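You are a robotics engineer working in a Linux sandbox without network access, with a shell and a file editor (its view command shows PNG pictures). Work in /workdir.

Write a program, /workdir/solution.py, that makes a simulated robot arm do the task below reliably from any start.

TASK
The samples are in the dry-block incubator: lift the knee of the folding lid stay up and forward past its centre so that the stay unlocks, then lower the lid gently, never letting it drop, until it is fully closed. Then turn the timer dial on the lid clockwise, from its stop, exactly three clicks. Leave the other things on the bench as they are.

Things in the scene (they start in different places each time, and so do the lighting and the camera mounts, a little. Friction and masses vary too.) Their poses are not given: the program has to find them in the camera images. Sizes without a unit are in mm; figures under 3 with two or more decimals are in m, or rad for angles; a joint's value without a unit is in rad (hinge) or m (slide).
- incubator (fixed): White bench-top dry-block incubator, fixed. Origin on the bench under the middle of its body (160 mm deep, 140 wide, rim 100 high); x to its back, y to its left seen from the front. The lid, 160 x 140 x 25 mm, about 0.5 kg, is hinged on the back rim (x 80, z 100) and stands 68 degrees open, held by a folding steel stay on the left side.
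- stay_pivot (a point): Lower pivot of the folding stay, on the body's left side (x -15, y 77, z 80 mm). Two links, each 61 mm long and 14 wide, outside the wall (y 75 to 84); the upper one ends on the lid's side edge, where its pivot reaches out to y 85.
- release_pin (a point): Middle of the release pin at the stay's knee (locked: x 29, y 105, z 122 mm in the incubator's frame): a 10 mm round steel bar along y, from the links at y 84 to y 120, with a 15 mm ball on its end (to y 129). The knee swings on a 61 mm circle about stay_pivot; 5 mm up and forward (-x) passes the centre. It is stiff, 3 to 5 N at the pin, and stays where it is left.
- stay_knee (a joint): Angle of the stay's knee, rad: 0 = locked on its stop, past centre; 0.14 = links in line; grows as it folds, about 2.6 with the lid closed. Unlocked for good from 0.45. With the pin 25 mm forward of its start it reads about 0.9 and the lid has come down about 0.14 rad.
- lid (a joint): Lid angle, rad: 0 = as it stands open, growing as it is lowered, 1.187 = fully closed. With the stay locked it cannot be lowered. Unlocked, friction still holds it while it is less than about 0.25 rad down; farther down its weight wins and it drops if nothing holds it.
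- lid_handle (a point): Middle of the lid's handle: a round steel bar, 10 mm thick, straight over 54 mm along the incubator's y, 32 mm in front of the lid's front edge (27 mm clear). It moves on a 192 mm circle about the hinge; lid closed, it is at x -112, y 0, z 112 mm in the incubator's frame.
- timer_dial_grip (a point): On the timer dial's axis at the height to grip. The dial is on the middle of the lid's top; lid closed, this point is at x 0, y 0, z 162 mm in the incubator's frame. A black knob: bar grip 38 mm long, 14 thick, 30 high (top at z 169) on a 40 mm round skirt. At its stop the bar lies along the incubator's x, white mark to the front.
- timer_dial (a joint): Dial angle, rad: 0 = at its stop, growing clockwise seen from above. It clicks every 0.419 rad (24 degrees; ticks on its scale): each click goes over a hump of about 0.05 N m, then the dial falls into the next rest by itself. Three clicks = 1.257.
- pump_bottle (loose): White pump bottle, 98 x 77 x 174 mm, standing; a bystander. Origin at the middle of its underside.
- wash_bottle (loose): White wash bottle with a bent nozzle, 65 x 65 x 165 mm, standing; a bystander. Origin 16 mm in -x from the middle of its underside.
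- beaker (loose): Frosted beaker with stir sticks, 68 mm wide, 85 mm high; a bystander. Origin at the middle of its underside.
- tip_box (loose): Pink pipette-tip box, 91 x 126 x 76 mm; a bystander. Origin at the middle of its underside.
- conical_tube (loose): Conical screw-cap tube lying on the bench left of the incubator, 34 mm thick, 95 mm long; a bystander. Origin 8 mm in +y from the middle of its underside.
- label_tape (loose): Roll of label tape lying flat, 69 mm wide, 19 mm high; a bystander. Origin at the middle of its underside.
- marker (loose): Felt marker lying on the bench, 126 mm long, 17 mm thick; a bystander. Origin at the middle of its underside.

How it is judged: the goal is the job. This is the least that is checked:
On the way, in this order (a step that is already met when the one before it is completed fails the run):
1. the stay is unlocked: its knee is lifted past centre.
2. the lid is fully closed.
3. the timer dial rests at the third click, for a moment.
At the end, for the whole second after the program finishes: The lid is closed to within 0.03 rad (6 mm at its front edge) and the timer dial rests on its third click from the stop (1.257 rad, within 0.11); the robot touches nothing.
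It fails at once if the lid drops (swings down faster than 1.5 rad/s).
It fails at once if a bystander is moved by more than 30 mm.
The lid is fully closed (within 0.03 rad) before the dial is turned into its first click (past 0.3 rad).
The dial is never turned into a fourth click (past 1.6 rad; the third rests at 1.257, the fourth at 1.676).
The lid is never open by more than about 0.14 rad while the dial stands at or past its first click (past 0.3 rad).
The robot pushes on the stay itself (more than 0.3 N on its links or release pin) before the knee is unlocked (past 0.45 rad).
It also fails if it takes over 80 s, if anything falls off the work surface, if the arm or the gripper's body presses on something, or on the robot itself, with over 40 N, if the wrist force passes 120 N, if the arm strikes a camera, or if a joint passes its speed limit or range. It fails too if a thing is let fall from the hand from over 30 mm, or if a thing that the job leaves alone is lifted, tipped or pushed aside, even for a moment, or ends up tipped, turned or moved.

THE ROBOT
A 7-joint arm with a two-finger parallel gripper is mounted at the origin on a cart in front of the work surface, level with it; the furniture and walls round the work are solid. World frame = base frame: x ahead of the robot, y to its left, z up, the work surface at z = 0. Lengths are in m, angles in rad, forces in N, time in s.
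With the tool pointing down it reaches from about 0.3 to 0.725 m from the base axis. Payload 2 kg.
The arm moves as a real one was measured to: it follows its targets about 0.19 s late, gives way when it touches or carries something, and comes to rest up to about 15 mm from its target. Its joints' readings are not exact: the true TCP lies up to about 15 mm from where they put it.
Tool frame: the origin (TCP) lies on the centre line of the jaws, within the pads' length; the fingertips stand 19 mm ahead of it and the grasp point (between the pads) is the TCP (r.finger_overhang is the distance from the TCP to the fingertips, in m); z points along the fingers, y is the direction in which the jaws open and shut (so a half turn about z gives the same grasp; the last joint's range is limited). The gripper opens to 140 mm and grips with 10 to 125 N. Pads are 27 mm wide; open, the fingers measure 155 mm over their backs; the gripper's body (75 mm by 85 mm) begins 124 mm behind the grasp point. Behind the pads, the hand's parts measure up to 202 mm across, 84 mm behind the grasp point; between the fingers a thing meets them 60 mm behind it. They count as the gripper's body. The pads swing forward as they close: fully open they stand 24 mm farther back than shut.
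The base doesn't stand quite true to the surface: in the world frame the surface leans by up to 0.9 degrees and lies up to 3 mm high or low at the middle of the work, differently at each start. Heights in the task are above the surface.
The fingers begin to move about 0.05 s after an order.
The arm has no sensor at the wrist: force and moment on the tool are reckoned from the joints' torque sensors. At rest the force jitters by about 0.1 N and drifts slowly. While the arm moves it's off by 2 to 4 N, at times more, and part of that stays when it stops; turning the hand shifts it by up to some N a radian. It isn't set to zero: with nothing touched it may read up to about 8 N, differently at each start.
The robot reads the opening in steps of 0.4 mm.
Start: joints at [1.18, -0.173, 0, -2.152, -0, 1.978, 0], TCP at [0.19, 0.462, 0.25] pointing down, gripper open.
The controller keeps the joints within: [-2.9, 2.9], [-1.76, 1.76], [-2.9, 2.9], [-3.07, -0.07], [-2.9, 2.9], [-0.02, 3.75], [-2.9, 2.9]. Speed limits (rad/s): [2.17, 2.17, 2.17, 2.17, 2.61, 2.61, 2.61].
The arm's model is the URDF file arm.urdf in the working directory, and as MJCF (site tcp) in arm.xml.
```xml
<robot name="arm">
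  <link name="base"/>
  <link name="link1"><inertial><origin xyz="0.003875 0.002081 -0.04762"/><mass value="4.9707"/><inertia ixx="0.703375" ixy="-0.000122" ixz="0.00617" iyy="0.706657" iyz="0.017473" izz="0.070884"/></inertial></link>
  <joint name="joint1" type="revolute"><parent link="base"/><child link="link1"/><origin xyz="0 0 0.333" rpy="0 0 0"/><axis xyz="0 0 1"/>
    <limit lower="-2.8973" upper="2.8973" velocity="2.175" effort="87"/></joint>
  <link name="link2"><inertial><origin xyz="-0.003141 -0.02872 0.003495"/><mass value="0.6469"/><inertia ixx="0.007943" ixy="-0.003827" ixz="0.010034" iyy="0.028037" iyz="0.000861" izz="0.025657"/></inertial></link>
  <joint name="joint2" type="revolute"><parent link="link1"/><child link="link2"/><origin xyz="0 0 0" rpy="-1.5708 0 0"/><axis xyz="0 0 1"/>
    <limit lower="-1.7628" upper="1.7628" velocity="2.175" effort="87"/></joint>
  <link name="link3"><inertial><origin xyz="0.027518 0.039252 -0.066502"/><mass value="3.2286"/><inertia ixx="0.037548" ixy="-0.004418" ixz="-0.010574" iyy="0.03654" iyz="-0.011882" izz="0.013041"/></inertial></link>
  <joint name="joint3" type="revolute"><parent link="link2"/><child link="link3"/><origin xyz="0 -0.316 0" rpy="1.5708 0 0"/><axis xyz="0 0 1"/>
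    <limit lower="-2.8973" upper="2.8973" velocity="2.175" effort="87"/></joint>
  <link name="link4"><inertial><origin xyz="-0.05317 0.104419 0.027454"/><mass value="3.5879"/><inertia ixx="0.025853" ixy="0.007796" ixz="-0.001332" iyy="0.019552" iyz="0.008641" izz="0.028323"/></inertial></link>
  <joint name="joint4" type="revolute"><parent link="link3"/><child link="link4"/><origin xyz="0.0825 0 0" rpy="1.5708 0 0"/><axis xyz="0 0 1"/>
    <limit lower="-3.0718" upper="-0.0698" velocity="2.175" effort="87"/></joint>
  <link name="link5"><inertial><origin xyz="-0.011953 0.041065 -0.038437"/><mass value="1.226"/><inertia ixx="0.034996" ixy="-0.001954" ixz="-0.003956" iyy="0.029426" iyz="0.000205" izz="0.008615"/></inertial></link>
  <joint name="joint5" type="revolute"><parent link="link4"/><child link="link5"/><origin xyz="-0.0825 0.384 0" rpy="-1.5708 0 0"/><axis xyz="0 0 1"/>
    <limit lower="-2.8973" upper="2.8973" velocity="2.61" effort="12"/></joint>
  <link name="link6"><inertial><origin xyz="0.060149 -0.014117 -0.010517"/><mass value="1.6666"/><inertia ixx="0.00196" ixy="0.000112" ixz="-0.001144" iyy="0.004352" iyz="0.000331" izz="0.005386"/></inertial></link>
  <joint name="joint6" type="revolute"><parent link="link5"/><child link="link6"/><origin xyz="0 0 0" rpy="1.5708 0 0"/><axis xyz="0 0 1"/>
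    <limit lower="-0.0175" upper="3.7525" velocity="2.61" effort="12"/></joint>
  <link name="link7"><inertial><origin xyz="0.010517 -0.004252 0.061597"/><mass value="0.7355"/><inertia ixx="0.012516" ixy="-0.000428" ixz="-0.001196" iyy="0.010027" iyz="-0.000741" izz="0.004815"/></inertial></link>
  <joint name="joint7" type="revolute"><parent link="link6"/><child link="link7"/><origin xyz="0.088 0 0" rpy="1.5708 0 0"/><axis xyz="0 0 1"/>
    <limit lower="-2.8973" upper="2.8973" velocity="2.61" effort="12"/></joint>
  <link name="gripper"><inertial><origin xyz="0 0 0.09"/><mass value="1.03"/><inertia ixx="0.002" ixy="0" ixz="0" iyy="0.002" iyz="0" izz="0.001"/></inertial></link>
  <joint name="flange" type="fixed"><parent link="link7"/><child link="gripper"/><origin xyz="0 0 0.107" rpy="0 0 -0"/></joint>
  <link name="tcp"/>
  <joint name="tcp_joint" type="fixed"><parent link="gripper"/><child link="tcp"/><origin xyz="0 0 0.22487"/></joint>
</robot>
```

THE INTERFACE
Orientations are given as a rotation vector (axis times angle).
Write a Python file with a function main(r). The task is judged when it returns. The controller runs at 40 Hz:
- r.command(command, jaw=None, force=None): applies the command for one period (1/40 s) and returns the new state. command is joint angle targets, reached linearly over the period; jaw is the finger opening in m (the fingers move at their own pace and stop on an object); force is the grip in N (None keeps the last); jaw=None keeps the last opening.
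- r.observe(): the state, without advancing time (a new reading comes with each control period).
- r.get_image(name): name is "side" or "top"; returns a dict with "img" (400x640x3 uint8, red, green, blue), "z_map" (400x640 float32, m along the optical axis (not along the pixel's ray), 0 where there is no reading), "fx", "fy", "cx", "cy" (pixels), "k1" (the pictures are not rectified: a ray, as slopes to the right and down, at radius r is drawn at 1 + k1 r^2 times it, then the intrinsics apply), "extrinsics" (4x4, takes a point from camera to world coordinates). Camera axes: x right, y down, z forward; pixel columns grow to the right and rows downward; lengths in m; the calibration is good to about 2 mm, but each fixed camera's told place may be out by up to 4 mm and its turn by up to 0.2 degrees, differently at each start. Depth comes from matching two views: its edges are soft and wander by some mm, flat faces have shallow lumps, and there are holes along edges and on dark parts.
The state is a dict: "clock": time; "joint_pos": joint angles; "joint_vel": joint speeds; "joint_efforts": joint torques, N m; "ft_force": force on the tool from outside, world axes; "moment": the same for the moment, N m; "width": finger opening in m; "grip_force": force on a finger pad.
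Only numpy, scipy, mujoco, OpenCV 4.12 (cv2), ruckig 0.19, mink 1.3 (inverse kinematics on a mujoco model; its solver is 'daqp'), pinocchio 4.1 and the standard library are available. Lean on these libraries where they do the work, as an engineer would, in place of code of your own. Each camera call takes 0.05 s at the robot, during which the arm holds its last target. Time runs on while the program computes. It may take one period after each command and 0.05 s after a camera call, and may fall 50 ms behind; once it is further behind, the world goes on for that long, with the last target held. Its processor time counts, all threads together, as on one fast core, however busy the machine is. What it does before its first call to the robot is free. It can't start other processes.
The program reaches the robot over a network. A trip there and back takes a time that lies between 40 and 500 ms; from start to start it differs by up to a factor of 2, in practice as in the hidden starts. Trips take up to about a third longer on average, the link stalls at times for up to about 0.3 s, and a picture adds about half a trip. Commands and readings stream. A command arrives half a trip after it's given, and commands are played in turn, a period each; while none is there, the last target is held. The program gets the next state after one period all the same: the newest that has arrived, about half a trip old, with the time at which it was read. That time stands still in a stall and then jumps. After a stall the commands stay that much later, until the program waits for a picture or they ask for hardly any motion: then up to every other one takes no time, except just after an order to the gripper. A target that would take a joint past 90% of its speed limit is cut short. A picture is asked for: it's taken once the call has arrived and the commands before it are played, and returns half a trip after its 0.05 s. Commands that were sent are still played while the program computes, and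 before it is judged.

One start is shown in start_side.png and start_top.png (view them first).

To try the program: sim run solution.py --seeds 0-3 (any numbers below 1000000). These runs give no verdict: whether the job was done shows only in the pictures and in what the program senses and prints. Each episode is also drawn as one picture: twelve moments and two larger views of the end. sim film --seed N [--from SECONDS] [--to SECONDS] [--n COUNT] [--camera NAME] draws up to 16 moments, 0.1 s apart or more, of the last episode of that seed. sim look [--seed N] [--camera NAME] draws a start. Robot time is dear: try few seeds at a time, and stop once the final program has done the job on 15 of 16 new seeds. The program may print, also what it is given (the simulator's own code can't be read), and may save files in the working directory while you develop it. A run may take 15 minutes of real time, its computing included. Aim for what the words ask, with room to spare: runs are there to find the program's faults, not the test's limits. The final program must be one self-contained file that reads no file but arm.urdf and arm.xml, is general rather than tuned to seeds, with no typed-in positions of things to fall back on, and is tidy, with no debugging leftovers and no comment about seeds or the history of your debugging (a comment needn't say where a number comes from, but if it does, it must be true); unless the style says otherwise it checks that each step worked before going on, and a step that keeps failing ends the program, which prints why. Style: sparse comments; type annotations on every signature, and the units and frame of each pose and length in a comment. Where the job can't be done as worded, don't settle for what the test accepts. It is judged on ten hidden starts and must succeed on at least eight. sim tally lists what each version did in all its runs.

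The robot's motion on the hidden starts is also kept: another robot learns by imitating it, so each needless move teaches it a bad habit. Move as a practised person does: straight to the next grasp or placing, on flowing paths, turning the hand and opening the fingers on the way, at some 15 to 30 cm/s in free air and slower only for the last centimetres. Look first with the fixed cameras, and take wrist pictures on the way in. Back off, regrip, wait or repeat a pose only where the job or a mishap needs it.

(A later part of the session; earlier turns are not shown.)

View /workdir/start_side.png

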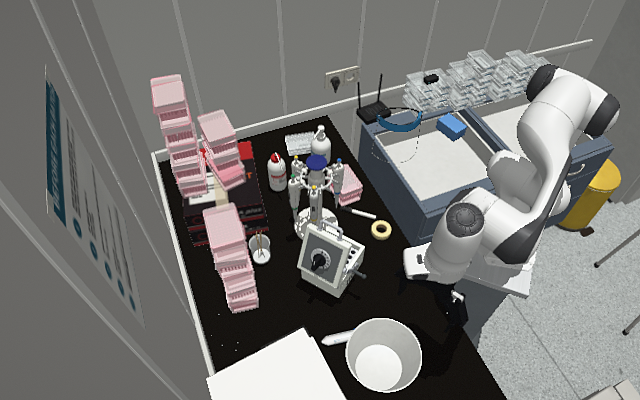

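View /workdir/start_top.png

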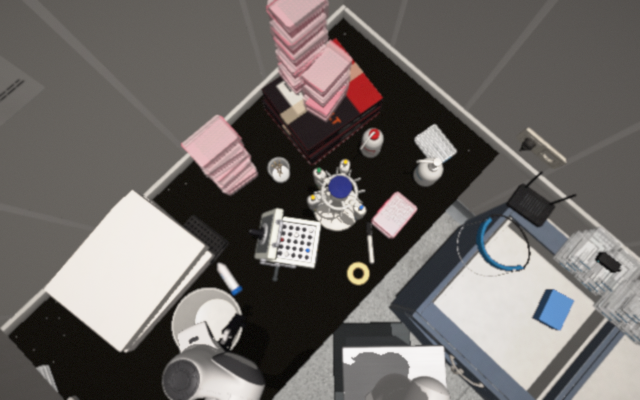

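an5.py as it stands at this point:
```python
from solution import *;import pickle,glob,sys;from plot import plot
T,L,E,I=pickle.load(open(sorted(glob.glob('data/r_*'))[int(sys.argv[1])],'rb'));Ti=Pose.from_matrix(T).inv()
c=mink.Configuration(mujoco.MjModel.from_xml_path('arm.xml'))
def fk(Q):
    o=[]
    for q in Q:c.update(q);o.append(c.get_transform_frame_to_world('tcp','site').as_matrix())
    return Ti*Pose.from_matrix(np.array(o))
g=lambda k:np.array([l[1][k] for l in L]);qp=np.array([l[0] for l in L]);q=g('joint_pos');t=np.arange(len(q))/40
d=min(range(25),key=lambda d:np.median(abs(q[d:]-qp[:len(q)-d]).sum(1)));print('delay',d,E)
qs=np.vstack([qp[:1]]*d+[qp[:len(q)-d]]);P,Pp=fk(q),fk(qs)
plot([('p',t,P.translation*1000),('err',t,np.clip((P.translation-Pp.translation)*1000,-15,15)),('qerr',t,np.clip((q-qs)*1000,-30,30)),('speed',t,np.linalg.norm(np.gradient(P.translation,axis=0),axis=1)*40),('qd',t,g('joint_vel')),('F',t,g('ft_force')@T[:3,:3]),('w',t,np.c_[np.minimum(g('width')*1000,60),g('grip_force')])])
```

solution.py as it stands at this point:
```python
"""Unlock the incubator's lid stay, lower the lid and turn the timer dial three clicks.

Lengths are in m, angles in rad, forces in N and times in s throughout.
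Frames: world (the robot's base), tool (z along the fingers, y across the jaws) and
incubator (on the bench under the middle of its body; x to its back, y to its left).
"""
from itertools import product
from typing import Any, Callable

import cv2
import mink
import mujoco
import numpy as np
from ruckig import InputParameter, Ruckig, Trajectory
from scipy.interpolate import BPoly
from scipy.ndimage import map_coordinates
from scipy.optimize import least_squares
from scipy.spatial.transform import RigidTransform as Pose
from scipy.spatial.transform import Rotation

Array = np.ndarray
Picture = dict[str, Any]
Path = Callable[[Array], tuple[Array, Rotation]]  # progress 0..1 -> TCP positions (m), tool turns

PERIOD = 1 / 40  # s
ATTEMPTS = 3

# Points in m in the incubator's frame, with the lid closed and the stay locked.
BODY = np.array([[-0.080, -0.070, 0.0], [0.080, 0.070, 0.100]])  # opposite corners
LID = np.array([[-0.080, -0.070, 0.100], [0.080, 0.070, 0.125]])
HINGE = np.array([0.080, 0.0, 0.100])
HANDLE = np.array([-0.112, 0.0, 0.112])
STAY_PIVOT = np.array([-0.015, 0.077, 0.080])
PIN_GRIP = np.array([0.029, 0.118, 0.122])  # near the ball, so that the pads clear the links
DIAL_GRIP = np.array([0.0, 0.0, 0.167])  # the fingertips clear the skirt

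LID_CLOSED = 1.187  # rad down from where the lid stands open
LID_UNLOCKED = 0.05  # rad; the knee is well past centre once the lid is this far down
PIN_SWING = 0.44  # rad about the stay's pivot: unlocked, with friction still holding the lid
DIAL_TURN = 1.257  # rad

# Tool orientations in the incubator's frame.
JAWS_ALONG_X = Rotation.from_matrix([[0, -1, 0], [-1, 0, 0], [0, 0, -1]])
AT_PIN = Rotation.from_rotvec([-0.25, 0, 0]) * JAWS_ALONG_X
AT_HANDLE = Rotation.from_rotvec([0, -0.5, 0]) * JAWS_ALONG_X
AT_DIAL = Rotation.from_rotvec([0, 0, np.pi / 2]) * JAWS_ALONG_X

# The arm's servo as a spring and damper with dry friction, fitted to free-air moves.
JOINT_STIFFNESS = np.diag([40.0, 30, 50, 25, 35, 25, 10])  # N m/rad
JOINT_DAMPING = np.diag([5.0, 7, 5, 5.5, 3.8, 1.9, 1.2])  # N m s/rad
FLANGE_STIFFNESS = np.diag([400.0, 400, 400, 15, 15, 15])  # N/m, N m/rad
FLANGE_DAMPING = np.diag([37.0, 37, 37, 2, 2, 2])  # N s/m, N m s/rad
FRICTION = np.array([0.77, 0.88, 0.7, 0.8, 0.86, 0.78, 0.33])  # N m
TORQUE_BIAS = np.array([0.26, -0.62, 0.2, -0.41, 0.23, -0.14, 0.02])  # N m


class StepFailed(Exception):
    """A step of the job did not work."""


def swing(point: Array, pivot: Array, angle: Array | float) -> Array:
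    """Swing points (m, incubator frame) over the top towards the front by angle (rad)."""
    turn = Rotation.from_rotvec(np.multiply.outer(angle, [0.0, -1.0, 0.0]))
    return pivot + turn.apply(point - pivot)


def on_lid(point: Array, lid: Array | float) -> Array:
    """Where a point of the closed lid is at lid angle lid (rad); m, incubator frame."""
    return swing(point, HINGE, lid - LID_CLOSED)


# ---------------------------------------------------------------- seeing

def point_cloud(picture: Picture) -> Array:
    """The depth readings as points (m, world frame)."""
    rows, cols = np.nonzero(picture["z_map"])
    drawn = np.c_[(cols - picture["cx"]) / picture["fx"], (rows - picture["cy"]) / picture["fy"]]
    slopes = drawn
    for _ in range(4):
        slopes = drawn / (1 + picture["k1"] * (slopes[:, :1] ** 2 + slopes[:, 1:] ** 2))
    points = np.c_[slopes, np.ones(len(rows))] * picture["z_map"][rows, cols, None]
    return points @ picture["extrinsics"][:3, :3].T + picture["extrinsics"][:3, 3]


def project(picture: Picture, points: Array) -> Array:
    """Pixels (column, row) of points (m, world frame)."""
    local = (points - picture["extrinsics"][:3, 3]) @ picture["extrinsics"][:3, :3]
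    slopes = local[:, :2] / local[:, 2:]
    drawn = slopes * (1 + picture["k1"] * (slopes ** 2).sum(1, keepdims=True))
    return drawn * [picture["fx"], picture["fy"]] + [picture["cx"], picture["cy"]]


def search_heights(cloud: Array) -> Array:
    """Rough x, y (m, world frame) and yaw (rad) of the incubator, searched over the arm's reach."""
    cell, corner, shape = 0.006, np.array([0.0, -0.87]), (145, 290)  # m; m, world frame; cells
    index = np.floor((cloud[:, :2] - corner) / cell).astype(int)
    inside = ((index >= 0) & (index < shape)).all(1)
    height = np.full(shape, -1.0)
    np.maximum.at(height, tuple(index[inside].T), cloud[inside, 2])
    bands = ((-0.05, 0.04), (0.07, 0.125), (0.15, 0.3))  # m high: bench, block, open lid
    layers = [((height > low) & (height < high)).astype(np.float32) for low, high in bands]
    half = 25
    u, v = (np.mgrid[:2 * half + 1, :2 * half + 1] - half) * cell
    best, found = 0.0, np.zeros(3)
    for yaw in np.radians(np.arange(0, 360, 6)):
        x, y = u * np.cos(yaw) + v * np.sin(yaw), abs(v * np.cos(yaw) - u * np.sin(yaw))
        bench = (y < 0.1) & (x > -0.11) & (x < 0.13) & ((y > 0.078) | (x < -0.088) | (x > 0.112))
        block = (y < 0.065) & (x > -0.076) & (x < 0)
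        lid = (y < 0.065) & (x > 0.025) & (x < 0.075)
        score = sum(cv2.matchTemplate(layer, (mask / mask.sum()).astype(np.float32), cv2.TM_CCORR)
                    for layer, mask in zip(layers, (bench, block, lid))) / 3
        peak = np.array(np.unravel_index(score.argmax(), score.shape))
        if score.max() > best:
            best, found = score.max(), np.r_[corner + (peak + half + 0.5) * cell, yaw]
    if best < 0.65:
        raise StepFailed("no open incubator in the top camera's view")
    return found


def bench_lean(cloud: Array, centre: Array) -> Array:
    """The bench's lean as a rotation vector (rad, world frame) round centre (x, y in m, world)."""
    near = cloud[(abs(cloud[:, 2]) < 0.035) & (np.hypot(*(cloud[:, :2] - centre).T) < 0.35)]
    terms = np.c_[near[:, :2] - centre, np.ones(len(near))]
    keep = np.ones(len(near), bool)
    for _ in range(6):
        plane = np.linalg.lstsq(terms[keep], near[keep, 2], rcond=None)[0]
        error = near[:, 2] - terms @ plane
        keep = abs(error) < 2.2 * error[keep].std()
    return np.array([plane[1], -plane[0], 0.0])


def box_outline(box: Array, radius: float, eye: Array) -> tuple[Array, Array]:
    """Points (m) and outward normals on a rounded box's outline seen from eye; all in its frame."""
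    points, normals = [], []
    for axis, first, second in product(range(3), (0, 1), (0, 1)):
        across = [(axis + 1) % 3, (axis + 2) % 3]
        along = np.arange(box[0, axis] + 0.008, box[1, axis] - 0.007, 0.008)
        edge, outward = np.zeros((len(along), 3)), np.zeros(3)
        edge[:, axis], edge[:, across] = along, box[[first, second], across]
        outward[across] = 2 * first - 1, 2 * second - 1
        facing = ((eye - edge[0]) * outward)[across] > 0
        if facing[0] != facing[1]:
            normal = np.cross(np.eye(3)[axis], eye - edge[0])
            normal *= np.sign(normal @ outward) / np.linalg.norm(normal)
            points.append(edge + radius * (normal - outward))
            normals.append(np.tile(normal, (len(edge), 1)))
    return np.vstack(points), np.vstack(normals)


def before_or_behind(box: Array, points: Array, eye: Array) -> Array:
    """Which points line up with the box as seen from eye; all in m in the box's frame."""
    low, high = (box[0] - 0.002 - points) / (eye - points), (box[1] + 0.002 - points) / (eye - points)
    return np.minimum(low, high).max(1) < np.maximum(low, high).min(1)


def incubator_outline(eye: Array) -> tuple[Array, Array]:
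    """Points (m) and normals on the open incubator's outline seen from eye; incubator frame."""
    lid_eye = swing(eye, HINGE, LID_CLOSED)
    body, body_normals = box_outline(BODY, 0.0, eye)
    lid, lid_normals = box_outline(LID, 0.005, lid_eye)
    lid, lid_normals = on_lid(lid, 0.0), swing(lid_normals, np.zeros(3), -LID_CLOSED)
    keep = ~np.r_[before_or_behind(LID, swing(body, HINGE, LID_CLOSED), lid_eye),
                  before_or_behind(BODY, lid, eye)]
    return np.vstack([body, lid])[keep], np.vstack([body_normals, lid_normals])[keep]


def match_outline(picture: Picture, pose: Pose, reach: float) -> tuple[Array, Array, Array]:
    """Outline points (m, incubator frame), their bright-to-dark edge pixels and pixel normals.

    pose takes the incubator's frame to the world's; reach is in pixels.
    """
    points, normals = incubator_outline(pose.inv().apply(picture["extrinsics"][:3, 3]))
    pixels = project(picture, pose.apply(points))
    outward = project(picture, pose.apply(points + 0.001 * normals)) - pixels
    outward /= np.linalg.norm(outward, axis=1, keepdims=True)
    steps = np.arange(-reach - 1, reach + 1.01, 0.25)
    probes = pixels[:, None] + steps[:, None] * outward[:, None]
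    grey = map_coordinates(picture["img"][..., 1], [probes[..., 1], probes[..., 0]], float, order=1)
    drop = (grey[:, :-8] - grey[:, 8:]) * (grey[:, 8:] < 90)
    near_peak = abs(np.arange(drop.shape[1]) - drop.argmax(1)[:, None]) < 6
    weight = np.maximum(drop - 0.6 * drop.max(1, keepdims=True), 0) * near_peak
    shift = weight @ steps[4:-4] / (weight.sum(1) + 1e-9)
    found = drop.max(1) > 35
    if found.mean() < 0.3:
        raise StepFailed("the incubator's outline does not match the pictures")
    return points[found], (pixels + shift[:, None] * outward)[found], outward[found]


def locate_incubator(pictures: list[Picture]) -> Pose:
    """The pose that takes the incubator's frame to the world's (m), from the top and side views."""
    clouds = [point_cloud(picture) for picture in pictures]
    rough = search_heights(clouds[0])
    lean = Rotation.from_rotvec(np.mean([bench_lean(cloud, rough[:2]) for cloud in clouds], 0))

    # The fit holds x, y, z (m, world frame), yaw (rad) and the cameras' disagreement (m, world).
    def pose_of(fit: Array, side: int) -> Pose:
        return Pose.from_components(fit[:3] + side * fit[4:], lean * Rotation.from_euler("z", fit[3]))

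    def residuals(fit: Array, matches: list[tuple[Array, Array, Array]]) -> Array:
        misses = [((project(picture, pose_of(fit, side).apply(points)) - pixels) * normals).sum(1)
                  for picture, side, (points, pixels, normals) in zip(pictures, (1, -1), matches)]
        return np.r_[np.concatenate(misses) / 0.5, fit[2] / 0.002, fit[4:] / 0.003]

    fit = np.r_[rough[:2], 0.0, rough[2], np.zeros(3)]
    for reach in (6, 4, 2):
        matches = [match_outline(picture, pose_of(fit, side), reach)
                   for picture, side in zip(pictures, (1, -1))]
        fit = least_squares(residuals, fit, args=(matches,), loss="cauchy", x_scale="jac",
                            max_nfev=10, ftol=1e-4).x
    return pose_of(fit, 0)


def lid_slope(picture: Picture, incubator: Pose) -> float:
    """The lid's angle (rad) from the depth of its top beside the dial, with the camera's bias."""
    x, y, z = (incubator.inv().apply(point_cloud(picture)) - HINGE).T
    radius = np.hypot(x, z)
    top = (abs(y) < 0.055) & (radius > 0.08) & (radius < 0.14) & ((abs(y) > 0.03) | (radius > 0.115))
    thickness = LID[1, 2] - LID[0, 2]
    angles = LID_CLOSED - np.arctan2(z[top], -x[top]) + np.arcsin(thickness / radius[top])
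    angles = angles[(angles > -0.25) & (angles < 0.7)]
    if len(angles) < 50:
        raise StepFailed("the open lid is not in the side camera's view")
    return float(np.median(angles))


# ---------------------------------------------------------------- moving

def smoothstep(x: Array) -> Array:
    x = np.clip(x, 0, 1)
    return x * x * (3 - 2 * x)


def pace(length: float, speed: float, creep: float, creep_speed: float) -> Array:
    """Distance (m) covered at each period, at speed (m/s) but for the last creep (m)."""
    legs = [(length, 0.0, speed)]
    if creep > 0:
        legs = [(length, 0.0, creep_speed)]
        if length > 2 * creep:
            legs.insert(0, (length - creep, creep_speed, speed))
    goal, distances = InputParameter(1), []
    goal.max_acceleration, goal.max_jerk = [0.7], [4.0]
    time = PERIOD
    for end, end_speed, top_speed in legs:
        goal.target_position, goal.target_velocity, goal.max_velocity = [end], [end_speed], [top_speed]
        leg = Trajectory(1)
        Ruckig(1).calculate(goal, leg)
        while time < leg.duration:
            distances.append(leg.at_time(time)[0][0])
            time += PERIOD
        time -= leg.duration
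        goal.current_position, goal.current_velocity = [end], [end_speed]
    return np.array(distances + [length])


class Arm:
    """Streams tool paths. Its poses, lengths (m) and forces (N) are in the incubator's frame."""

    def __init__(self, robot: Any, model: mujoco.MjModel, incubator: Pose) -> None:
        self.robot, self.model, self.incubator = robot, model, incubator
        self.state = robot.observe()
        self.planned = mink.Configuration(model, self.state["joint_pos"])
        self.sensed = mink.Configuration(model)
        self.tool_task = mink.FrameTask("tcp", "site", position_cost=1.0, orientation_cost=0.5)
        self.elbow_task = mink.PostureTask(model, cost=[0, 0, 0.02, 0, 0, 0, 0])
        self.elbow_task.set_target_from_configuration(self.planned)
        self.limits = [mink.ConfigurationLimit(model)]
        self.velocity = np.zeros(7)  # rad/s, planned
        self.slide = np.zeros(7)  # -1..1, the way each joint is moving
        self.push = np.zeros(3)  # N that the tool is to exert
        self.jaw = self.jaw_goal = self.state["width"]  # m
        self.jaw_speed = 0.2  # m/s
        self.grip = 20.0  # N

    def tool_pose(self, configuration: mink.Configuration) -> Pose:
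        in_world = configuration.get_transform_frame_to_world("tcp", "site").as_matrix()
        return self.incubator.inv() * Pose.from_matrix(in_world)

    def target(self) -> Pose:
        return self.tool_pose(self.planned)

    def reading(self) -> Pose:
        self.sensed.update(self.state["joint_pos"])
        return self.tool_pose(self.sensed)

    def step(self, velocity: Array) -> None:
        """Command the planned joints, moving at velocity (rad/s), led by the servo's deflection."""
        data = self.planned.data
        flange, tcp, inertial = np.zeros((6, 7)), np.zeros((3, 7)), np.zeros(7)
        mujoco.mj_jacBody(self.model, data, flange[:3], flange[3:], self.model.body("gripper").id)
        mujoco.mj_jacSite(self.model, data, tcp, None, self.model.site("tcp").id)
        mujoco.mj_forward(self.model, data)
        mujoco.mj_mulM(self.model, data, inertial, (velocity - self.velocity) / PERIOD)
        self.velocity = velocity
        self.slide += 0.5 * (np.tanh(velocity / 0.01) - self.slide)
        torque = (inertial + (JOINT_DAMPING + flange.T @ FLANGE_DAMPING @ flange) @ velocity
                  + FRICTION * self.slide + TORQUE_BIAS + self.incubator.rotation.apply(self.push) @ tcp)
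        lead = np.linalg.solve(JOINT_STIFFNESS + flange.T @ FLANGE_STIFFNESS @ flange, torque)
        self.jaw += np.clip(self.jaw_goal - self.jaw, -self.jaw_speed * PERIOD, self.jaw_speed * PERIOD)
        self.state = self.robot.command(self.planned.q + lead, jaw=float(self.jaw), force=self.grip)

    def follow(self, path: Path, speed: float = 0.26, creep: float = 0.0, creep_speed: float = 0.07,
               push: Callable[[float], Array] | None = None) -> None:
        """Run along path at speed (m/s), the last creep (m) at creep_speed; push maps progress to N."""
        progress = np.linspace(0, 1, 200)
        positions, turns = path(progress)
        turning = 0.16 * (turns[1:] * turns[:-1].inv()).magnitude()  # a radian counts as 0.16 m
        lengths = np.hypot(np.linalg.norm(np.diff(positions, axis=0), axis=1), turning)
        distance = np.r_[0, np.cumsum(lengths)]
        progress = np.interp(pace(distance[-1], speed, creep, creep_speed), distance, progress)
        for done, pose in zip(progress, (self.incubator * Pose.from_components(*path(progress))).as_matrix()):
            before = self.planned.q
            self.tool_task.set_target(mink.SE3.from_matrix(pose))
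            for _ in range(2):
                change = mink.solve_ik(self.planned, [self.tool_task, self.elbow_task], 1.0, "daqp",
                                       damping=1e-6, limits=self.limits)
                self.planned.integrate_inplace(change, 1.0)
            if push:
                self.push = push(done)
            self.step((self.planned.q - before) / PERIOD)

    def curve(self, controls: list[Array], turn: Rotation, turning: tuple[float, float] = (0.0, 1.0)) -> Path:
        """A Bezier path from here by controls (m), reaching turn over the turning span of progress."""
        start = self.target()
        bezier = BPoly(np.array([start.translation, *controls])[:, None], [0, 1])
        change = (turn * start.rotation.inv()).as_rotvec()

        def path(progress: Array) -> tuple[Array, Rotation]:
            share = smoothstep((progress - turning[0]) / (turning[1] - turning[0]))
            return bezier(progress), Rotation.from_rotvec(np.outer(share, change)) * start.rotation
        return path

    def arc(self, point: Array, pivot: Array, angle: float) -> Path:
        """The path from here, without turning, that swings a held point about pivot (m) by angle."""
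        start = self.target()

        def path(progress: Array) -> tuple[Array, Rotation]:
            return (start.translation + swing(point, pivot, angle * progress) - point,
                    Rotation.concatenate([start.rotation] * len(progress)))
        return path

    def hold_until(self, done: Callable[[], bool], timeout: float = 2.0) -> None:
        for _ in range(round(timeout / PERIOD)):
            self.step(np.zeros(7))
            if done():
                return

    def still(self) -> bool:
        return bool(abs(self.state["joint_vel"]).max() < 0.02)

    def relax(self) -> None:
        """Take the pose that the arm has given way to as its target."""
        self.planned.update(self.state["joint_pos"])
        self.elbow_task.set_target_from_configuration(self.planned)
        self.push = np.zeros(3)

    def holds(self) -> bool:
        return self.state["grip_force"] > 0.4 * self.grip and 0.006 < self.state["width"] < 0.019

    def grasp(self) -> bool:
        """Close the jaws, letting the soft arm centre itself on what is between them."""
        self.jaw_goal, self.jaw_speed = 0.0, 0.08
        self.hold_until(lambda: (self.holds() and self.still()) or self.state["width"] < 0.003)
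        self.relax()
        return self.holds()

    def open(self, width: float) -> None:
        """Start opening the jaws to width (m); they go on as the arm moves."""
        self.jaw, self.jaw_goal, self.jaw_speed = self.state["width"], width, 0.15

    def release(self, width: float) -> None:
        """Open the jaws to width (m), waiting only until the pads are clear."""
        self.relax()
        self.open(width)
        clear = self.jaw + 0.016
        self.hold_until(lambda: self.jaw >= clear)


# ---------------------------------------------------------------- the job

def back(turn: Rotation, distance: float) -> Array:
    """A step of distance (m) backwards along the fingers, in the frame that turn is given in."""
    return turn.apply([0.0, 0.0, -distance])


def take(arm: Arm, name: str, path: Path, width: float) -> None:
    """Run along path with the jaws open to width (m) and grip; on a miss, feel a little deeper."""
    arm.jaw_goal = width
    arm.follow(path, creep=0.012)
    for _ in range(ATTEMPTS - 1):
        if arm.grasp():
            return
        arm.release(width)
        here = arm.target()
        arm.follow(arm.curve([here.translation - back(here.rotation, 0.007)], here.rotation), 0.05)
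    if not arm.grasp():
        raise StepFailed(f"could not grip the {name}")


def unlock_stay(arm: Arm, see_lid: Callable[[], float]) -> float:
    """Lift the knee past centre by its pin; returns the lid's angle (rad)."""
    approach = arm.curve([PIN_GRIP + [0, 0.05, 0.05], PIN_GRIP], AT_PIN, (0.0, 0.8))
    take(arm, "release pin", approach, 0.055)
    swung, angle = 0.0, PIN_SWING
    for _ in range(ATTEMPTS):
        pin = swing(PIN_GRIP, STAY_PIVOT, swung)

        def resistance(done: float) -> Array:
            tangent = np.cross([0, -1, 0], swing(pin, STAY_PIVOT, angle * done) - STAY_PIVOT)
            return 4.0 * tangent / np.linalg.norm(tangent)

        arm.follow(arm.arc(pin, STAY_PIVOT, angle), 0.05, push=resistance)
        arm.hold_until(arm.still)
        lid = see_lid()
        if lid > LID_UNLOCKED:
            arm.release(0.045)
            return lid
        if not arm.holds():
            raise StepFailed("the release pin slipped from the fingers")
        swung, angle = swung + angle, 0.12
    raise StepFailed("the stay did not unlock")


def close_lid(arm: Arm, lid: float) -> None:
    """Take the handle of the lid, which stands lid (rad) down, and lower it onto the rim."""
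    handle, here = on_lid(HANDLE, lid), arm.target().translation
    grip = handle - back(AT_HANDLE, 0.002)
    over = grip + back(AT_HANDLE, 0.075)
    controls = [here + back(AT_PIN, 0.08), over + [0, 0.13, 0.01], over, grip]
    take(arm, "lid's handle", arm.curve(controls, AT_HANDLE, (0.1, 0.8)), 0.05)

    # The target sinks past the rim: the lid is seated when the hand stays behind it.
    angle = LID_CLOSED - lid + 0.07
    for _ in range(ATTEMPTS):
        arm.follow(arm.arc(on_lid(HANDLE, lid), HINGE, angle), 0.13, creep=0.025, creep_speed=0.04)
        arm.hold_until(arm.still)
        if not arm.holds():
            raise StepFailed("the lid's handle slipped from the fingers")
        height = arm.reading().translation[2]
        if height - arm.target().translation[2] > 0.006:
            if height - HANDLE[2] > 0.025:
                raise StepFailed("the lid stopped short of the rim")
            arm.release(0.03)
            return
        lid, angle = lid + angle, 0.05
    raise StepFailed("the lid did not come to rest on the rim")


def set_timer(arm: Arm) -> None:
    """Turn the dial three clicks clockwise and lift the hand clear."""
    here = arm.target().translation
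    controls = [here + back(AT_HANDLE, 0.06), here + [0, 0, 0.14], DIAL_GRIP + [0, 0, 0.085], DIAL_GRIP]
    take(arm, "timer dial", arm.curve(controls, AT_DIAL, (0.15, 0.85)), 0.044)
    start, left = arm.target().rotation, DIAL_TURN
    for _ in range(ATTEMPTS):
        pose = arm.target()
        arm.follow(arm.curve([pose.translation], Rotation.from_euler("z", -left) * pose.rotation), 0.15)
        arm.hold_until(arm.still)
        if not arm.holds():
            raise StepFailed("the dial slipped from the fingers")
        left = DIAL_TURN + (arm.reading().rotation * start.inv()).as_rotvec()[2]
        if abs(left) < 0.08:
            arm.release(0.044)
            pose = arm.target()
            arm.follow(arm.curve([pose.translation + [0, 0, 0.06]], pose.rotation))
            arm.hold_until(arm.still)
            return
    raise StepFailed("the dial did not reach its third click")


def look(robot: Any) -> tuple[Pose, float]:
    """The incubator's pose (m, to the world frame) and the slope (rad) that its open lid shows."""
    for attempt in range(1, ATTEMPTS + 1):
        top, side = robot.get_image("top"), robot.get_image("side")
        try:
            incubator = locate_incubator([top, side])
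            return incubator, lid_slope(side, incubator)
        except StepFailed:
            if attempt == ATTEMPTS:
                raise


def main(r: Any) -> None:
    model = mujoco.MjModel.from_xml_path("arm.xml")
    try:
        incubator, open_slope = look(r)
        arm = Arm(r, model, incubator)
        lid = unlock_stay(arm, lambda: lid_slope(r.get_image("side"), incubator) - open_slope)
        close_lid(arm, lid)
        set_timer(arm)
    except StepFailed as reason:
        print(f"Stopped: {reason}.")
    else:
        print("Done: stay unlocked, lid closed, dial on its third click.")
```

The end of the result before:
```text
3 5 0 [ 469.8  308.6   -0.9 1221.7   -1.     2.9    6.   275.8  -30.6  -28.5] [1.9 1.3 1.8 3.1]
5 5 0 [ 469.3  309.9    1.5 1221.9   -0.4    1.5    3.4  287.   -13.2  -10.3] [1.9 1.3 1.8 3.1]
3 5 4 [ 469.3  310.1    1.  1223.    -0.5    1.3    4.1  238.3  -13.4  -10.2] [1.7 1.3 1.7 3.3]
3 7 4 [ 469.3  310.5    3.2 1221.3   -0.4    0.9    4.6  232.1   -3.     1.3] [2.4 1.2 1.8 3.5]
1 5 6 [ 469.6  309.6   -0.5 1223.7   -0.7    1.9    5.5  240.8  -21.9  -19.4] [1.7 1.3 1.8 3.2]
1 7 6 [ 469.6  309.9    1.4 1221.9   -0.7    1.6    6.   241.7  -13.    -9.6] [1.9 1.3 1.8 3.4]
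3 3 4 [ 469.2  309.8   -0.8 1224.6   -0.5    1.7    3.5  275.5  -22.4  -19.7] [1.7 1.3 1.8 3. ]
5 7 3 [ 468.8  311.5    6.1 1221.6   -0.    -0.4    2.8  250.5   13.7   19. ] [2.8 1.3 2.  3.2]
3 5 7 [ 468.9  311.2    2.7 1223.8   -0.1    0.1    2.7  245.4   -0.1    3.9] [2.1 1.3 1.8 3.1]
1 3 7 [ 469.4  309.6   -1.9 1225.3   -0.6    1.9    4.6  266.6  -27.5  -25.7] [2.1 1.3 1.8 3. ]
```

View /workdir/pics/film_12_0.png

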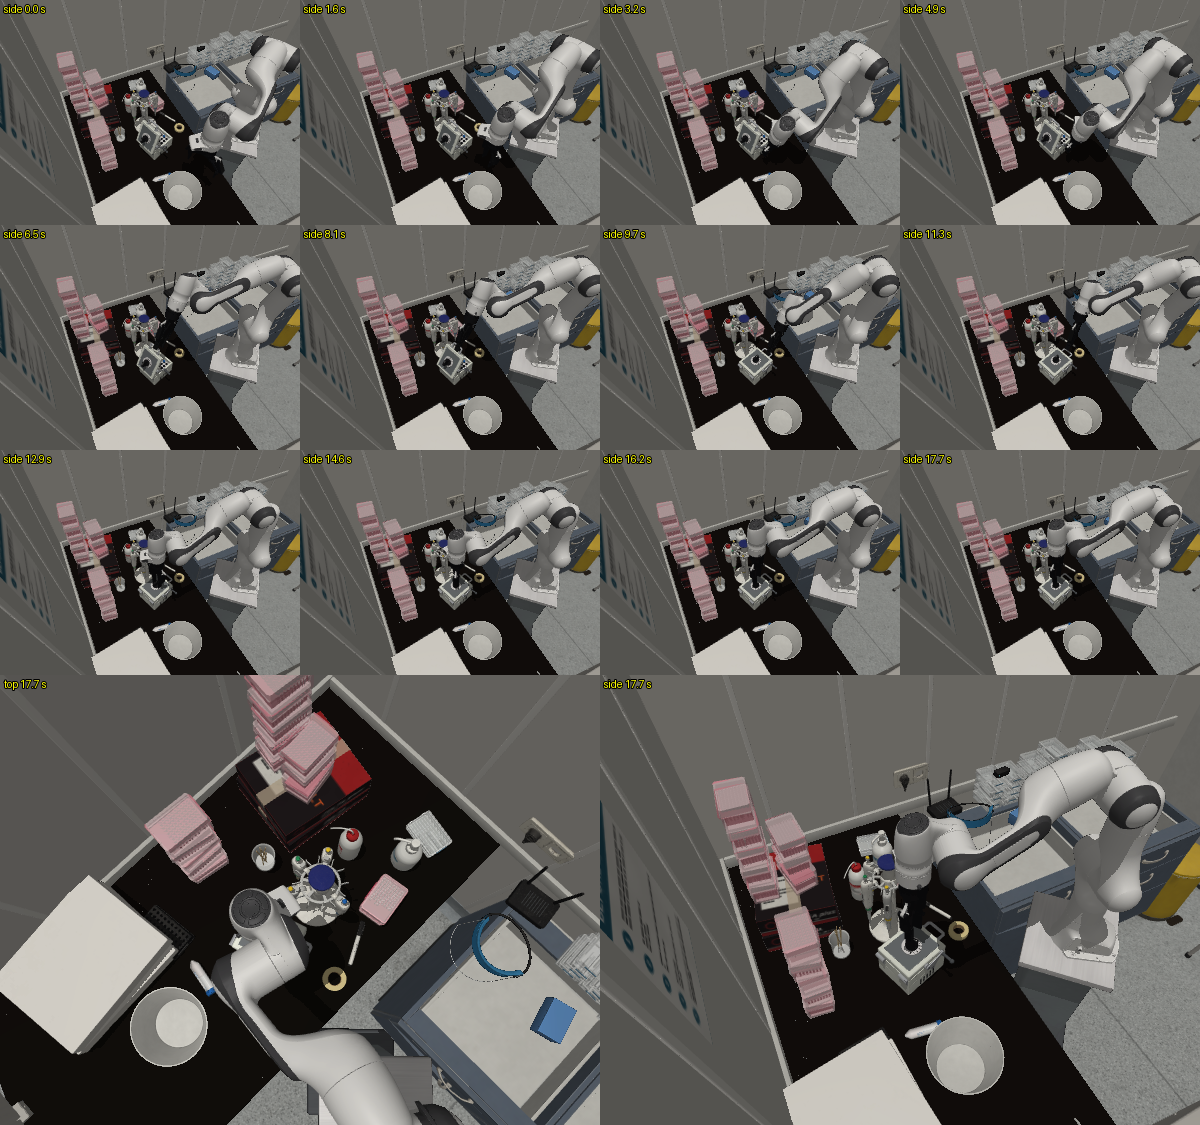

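```bash
cd /workdir; python - <<'E'
s=open('solution.py').read()
def R(a,b):
    global s
    assert s.count(a)==1,a
    s=s.replace(a,b)
R("[[-0.080, -0.070, 0.0], [0.080, 0.070, 0.100]])  # opposite corners","[[-0.080, -0.070, 0.005], [0.080, 0.070, 0.100]])  # opposite corners, as seen")
R("BODY, 0.0, eye","BODY, 0.003, eye");R("LID, 0.005, lid_eye","LID, 0.0055, lid_eye")
R("ATTEMPTS = 3\n","LONGEST_DELAY = 1.0  # s from giving a command to reading its effect\nATTEMPTS = 3\n")
R("""        self.push = np.zeros(3)  # N that the tool is to exert
""","""        self.push = np.zeros(3)  # N that the tool is to exert
        self.move_age = 0.0  # s since the latest move began
""")
R("        self.velocity = velocity\n","        self.velocity, self.move_age = velocity, self.move_age + PERIOD\n")
R('''speed: float = 0.26, creep: float = 0.0, creep_speed: float = 0.07,
               push: Callable[[float], Array] | None = None) -> None:
        """Run along path at speed (m/s), the last creep (m) at creep_speed; push maps progress to N."""
''','''speed: float = 0.27, creep: float = 0.0, creep_speed: float = 0.07,
               on_the_way: Callable[[float], None] = lambda done: None) -> None:
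        """Run along path at speed (m/s), the last creep (m) at creep_speed (m/s)."""
''')
R("turning = 0.16 * (turns[1:] * turns[:-1].inv()).magnitude()  # a radian counts as 0.16 m","turning = 0.13 * (turns[1:] * turns[:-1].inv()).magnitude()  # a radian counts as 0.13 m")
R("""        for done, pose in zip(progress, (self.incubator * Pose.from_components(*path(progress))).as_matrix()):
""","""        poses = self.incubator * Pose.from_components(*path(progress))
        self.move_age = 0.0
        for done, pose in zip(progress, poses.as_matrix()):
""")
R("""            if push:
                self.push = push(done)
""","""            on_the_way(done)
""")
R('''        return bool(abs(self.state["joint_vel"]).max() < 0.02)
''','''        """At rest, by a reading that is too new to date from before the latest move."""
        return self.move_age > LONGEST_DELAY and abs(self.state["joint_vel"]).max() < 0.02
''')
R("""        self.planned.update(self.state["joint_pos"])
""","""        self.state = self.robot.observe()
        self.planned.update(self.state["joint_pos"])
""")
R("0.0, 0.08\n","0.0, 0.09\n")
R("""(self.holds() and self.still()) or self.state["width"] < 0.003)""","""self.still() and (self.holds() or self.state["width"] < 0.003))""")
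R('''    def open(self, width: float) -> None:
        """Start opening the jaws to width (m); they go on as the arm moves."""
        self.jaw, self.jaw_goal, self.jaw_speed = self.state["width"], width, 0.15

''','')
R("        self.open(width)\n",'''        self.jaw, self.jaw_goal, self.jaw_speed = self.state["width"], width, 0.15\n''')
R("clear = self.jaw + 0.016","clear = min(self.jaw + 0.016, width - 0.001)")
R('''    """Run along path with the jaws open to width (m) and grip; on a miss, feel a little deeper."""
    arm.jaw_goal = width
    arm.follow(path, creep=0.012)
''','''    """Run along path, setting the jaws to width (m), and grip; on a miss, feel a little deeper."""
    def set_jaws(done: float) -> None:
        if done > 0.3:
            arm.jaw_goal = width

    arm.follow(path, creep=0.012, on_the_way=set_jaws)
''')
R("AT_PIN, (0.0, 0.8))","AT_PIN, (0.0, 0.92))")
R("def resistance(done: float) -> Array:","def lean_on_pin(done: float) -> None:")
R("return 4.0 * tangent / np.linalg.norm(tangent)","arm.push = PIN_PUSH * tangent / np.linalg.norm(tangent)")
R("0.05, push=resistance)\n        arm.hold_until(arm.still)\n","0.05, on_the_way=lean_on_pin)\n")
R("DIAL_TURN = 1.257","PIN_PUSH = 6.0  # N\nDIAL_TURN = 1.257")
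R("lid + 0.07\n","lid + 0.035\n");R("creep=0.025","creep=0.018");R("> 0.006:\n            if","> 0.004:\n            if");R("lid + angle, 0.05","lid + angle, 0.035")
R("arm.release(0.03)","arm.release(0.024)")
R("(0.15, 0.85)), 0.044","(0.05, 0.92)), 0.044");R("pose.rotation), 0.15)","pose.rotation), 0.13)")
R("(0.1, 0.8)","(0.0, 0.85)")
open('solution.py','w').write(s)
E
cat > an6.py <<'E'
from solution import *;import pickle,glob,sys
out=[]
for f in sorted(glob.glob('data/r_*'))[-int(sys.argv[1]):]:
    T,L,E,I=pickle.load(open(f,'rb'));T=Pose.from_matrix(T);c=I[-1][2]
    o=project(c,T.apply([[0,0,.125]]))[0].astype(int)-40
    im=cv2.resize(c['img'][o[1]:o[1]+80,o[0]:o[0]+80,::-1],None,fx=6,fy=6,interpolation=cv2.INTER_CUBIC);im=(255*(im/255)**.55).astype('u1')
    P=lambda p:tuple(((project(c,T.apply([p]))[0]-o+.5)*6).astype(int))
    for s in(1,-1):cv2.circle(im,P([s*.019*np.cos(1.257),-s*.019*np.sin(1.257),.169]),2,(0,255,0),-1)
    for x in(1,-1):
        for y in(1,-1):cv2.circle(im,P([x*.08,y*.07,.125]),2,(0,0,255),-1)
    out.append(im)
while len(out)%4:out.append(out[0]*0)
cv2.imwrite('a.png',np.vstack([np.hstack(out[i:i+4]) for i in range(0,len(out),4)]))
E
cat solution.py wrap.py > dev.py; sim run dev.py --seeds 1-4; python an5.py -1; python an6.py 4
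```

View /workdir/p.png

View /workdir/a.png

```text
seed 1: ran (17.56 s, 0.41 s of it while the program computed)
  peaks (forces smoothed over 0.04 s; joint_speed as a share of its limit): {'wrist_N': 14.41, 'joint_speed': 0.68}
  printed:
    grasp t=3.2 True tgt [ 29. 118. 122.] d [ 1.7 -0.5  2.2] rot [-0.003 -0.006 -0.001] w 12.8 g 21.2
    release t=4.4 None tgt [  8.6 117.5 138.9] d [1.6 0.1 0.6] rot [-0.    -0.007 -0.001] w 12.8 g 20.3
    lid 0.102
    grasp t=6.9 True tgt [  1.9  -0.  273.6] d [ 0.4 -0.7  0.4] rot [-0.001 -0.001  0.   ] w 9.1 g 19.8
    release t=10.5 None tgt [-111.    -0.7   97.2] d [-1.7  0.8  8.7] rot [-0.001 -0.009 -0.   ] w 9.1 g 22.5
    grasp t=13.1 True tgt [ -0.   0. 167.] d [ -1.2 -10.1   1.4] rot [-0.017 -0.012 -0.006] w 13.1 g 21.1
    release t=14.9 None tgt [ -1.2 -10.1 168.4] d [ 0.2 -0.5 -0. ] rot [ 0.002 -0.01  -0.009] w 13.1 g 21.3
    Done: stay unlocked, lid closed, dial on its third click.
seed 2: ran (18.02 s, 0.42 s of it while the program computed)
  peaks (forces smoothed over 0.04 s; joint_speed as a share of its limit): {'wrist_N': 24.64, 'joint_speed': 0.72}
  printed:
    grasp t=3.4 True tgt [ 29. 118. 122.] d [-0.  -1.3  1.3] rot [-0.    -0.002 -0.004] w 13.1 g 21.0
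    release t=4.7 None tgt [  6.9 116.7 138.1] d [2.2 0.1 0.9] rot [-0.001 -0.008 -0.001] w 13.1 g 20.0
    lid 0.087
    grasp t=7.2 True tgt [  4.5  -0.  274.8] d [ 0.8 -0.5  0.4] rot [-0.    -0.001  0.001] w 9.1 g 20.1
    release t=10.9 None tgt [-110.6   -0.5   97.1] d [-2.3  0.1  8.3] rot [-0.003 -0.014  0.   ] w 9.1 g 22.9
    grasp t=13.4 True tgt [ -0.  -0. 167.] d [-0.8 -6.1  0.7] rot [-0.007 -0.006 -0.002] w 13.1 g 21.4
    release t=15.4 None tgt [ -0.8  -6.1 167.7] d [-0.5 -1.3  0.1] rot [-0.    -0.009 -0.008] w 13.1 g 21.9
    Done: stay unlocked, lid closed, dial on its third click.
seed 3: ran (18.28 s, 0.44 s of it while the program computed)
  peaks (forces smoothed over 0.04 s; joint_speed as a share of its limit): {'wrist_N': 19.99, 'joint_speed': 0.74}
  printed:
    grasp t=3.4 True tgt [ 29. 118. 122.] d [ 4.7 -0.5  3.9] rot [-0.003 -0.013  0.001] w 12.8 g 22.3
    release t=4.7 None tgt [ 11.6 117.5 140.7] d [ 1.1  0.1 -0.1] rot [ 0.001 -0.006 -0.002] w 12.8 g 21.0
    lid 0.123
    grasp t=7.3 True tgt [ -1.7  -0.  271.9] d [ 0.8 -0.6  0.2] rot [-0.001 -0.001  0.001] w 8.8 g 20.5
    release t=11.0 None tgt [-110.6   -0.6   97. ] d [-0.4  0.9  8.8] rot [-0.    -0.012  0.001] w 8.8 g 22.4
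    grasp t=13.6 True tgt [  0.   0. 167.] d [-0.7 -8.3  1. ] rot [-0.012 -0.01  -0.005] w 12.8 g 21.6
    release t=15.6 None tgt [ -0.7  -8.3 168. ] d [3.6 3.9 0.1] rot [ 0.006 -0.013 -0.007] w 12.8 g 21.5
    Done: stay unlocked, lid closed, dial on its third click.
seed 4: ran (17.57 s, 0.38 s of it while the program computed)
  peaks (forces smoothed over 0.04 s; joint_speed as a share of its limit): {'wrist_N': 17.43, 'joint_speed': 0.69}
  printed:
    grasp t=3.6 True tgt [ 29. 118. 122.] d [ 3.7 -1.2  3.6] rot [-0.001 -0.012 -0.001] w 13.1 g 17.3
    release t=5.1 None tgt [ 10.6 116.8 140.3] d [1.3 0.2 0.3] rot [-0.001 -0.006  0.   ] w 13.1 g 19.9
    lid 0.114
    grasp t=7.6 True tgt [ -0.1  -0.  272.7] d [ 1.1 -0.4  1.2] rot [-0.001 -0.001  0.001] w 9.1 g 16.2
    release t=10.3 None tgt [-110.3   -0.4  104.7] d [0.8 0.4 8.3] rot [ 0.002 -0.013  0.   ] w 9.1 g 20.9
    grasp t=12.9 True tgt [  0.  -0. 167.] d [ -0.9 -10.    1.2] rot [-0.012 -0.01  -0.005] w 13.1 g 20.8
    release t=14.8 None tgt [ -0.9 -10.  168.2] d [2.6 2.8 0.1] rot [ 0.006 -0.012 -0.007] w 13.1 g 20.9
    Done: stay unlocked, lid closed, dial on its third click.
seed 1 drawn, picture: /workdir/pics/film_16_1.png
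seed 2 drawn, picture: /workdir/pics/film_16_2.png
seed 3 drawn, picture: /workdir/pics/film_16_3.png
seed 4 drawn, picture: /workdir/pics/film_16_4.png
4 run
delay 9 [('follow', 0, 78), ('grasp', 78, 106), ('follow', 106, 137), ('release', 137, 142), ('follow', 142, 216), ('grasp', 216, 244), ('follow', 244, 340), ('follow', 346, 362), ('release', 386, 390), ('follow', 390, 469), ('grasp', 469, 492), ('follow', 492, 557), ('release', 564, 569), ('follow', 569, 601)]
```

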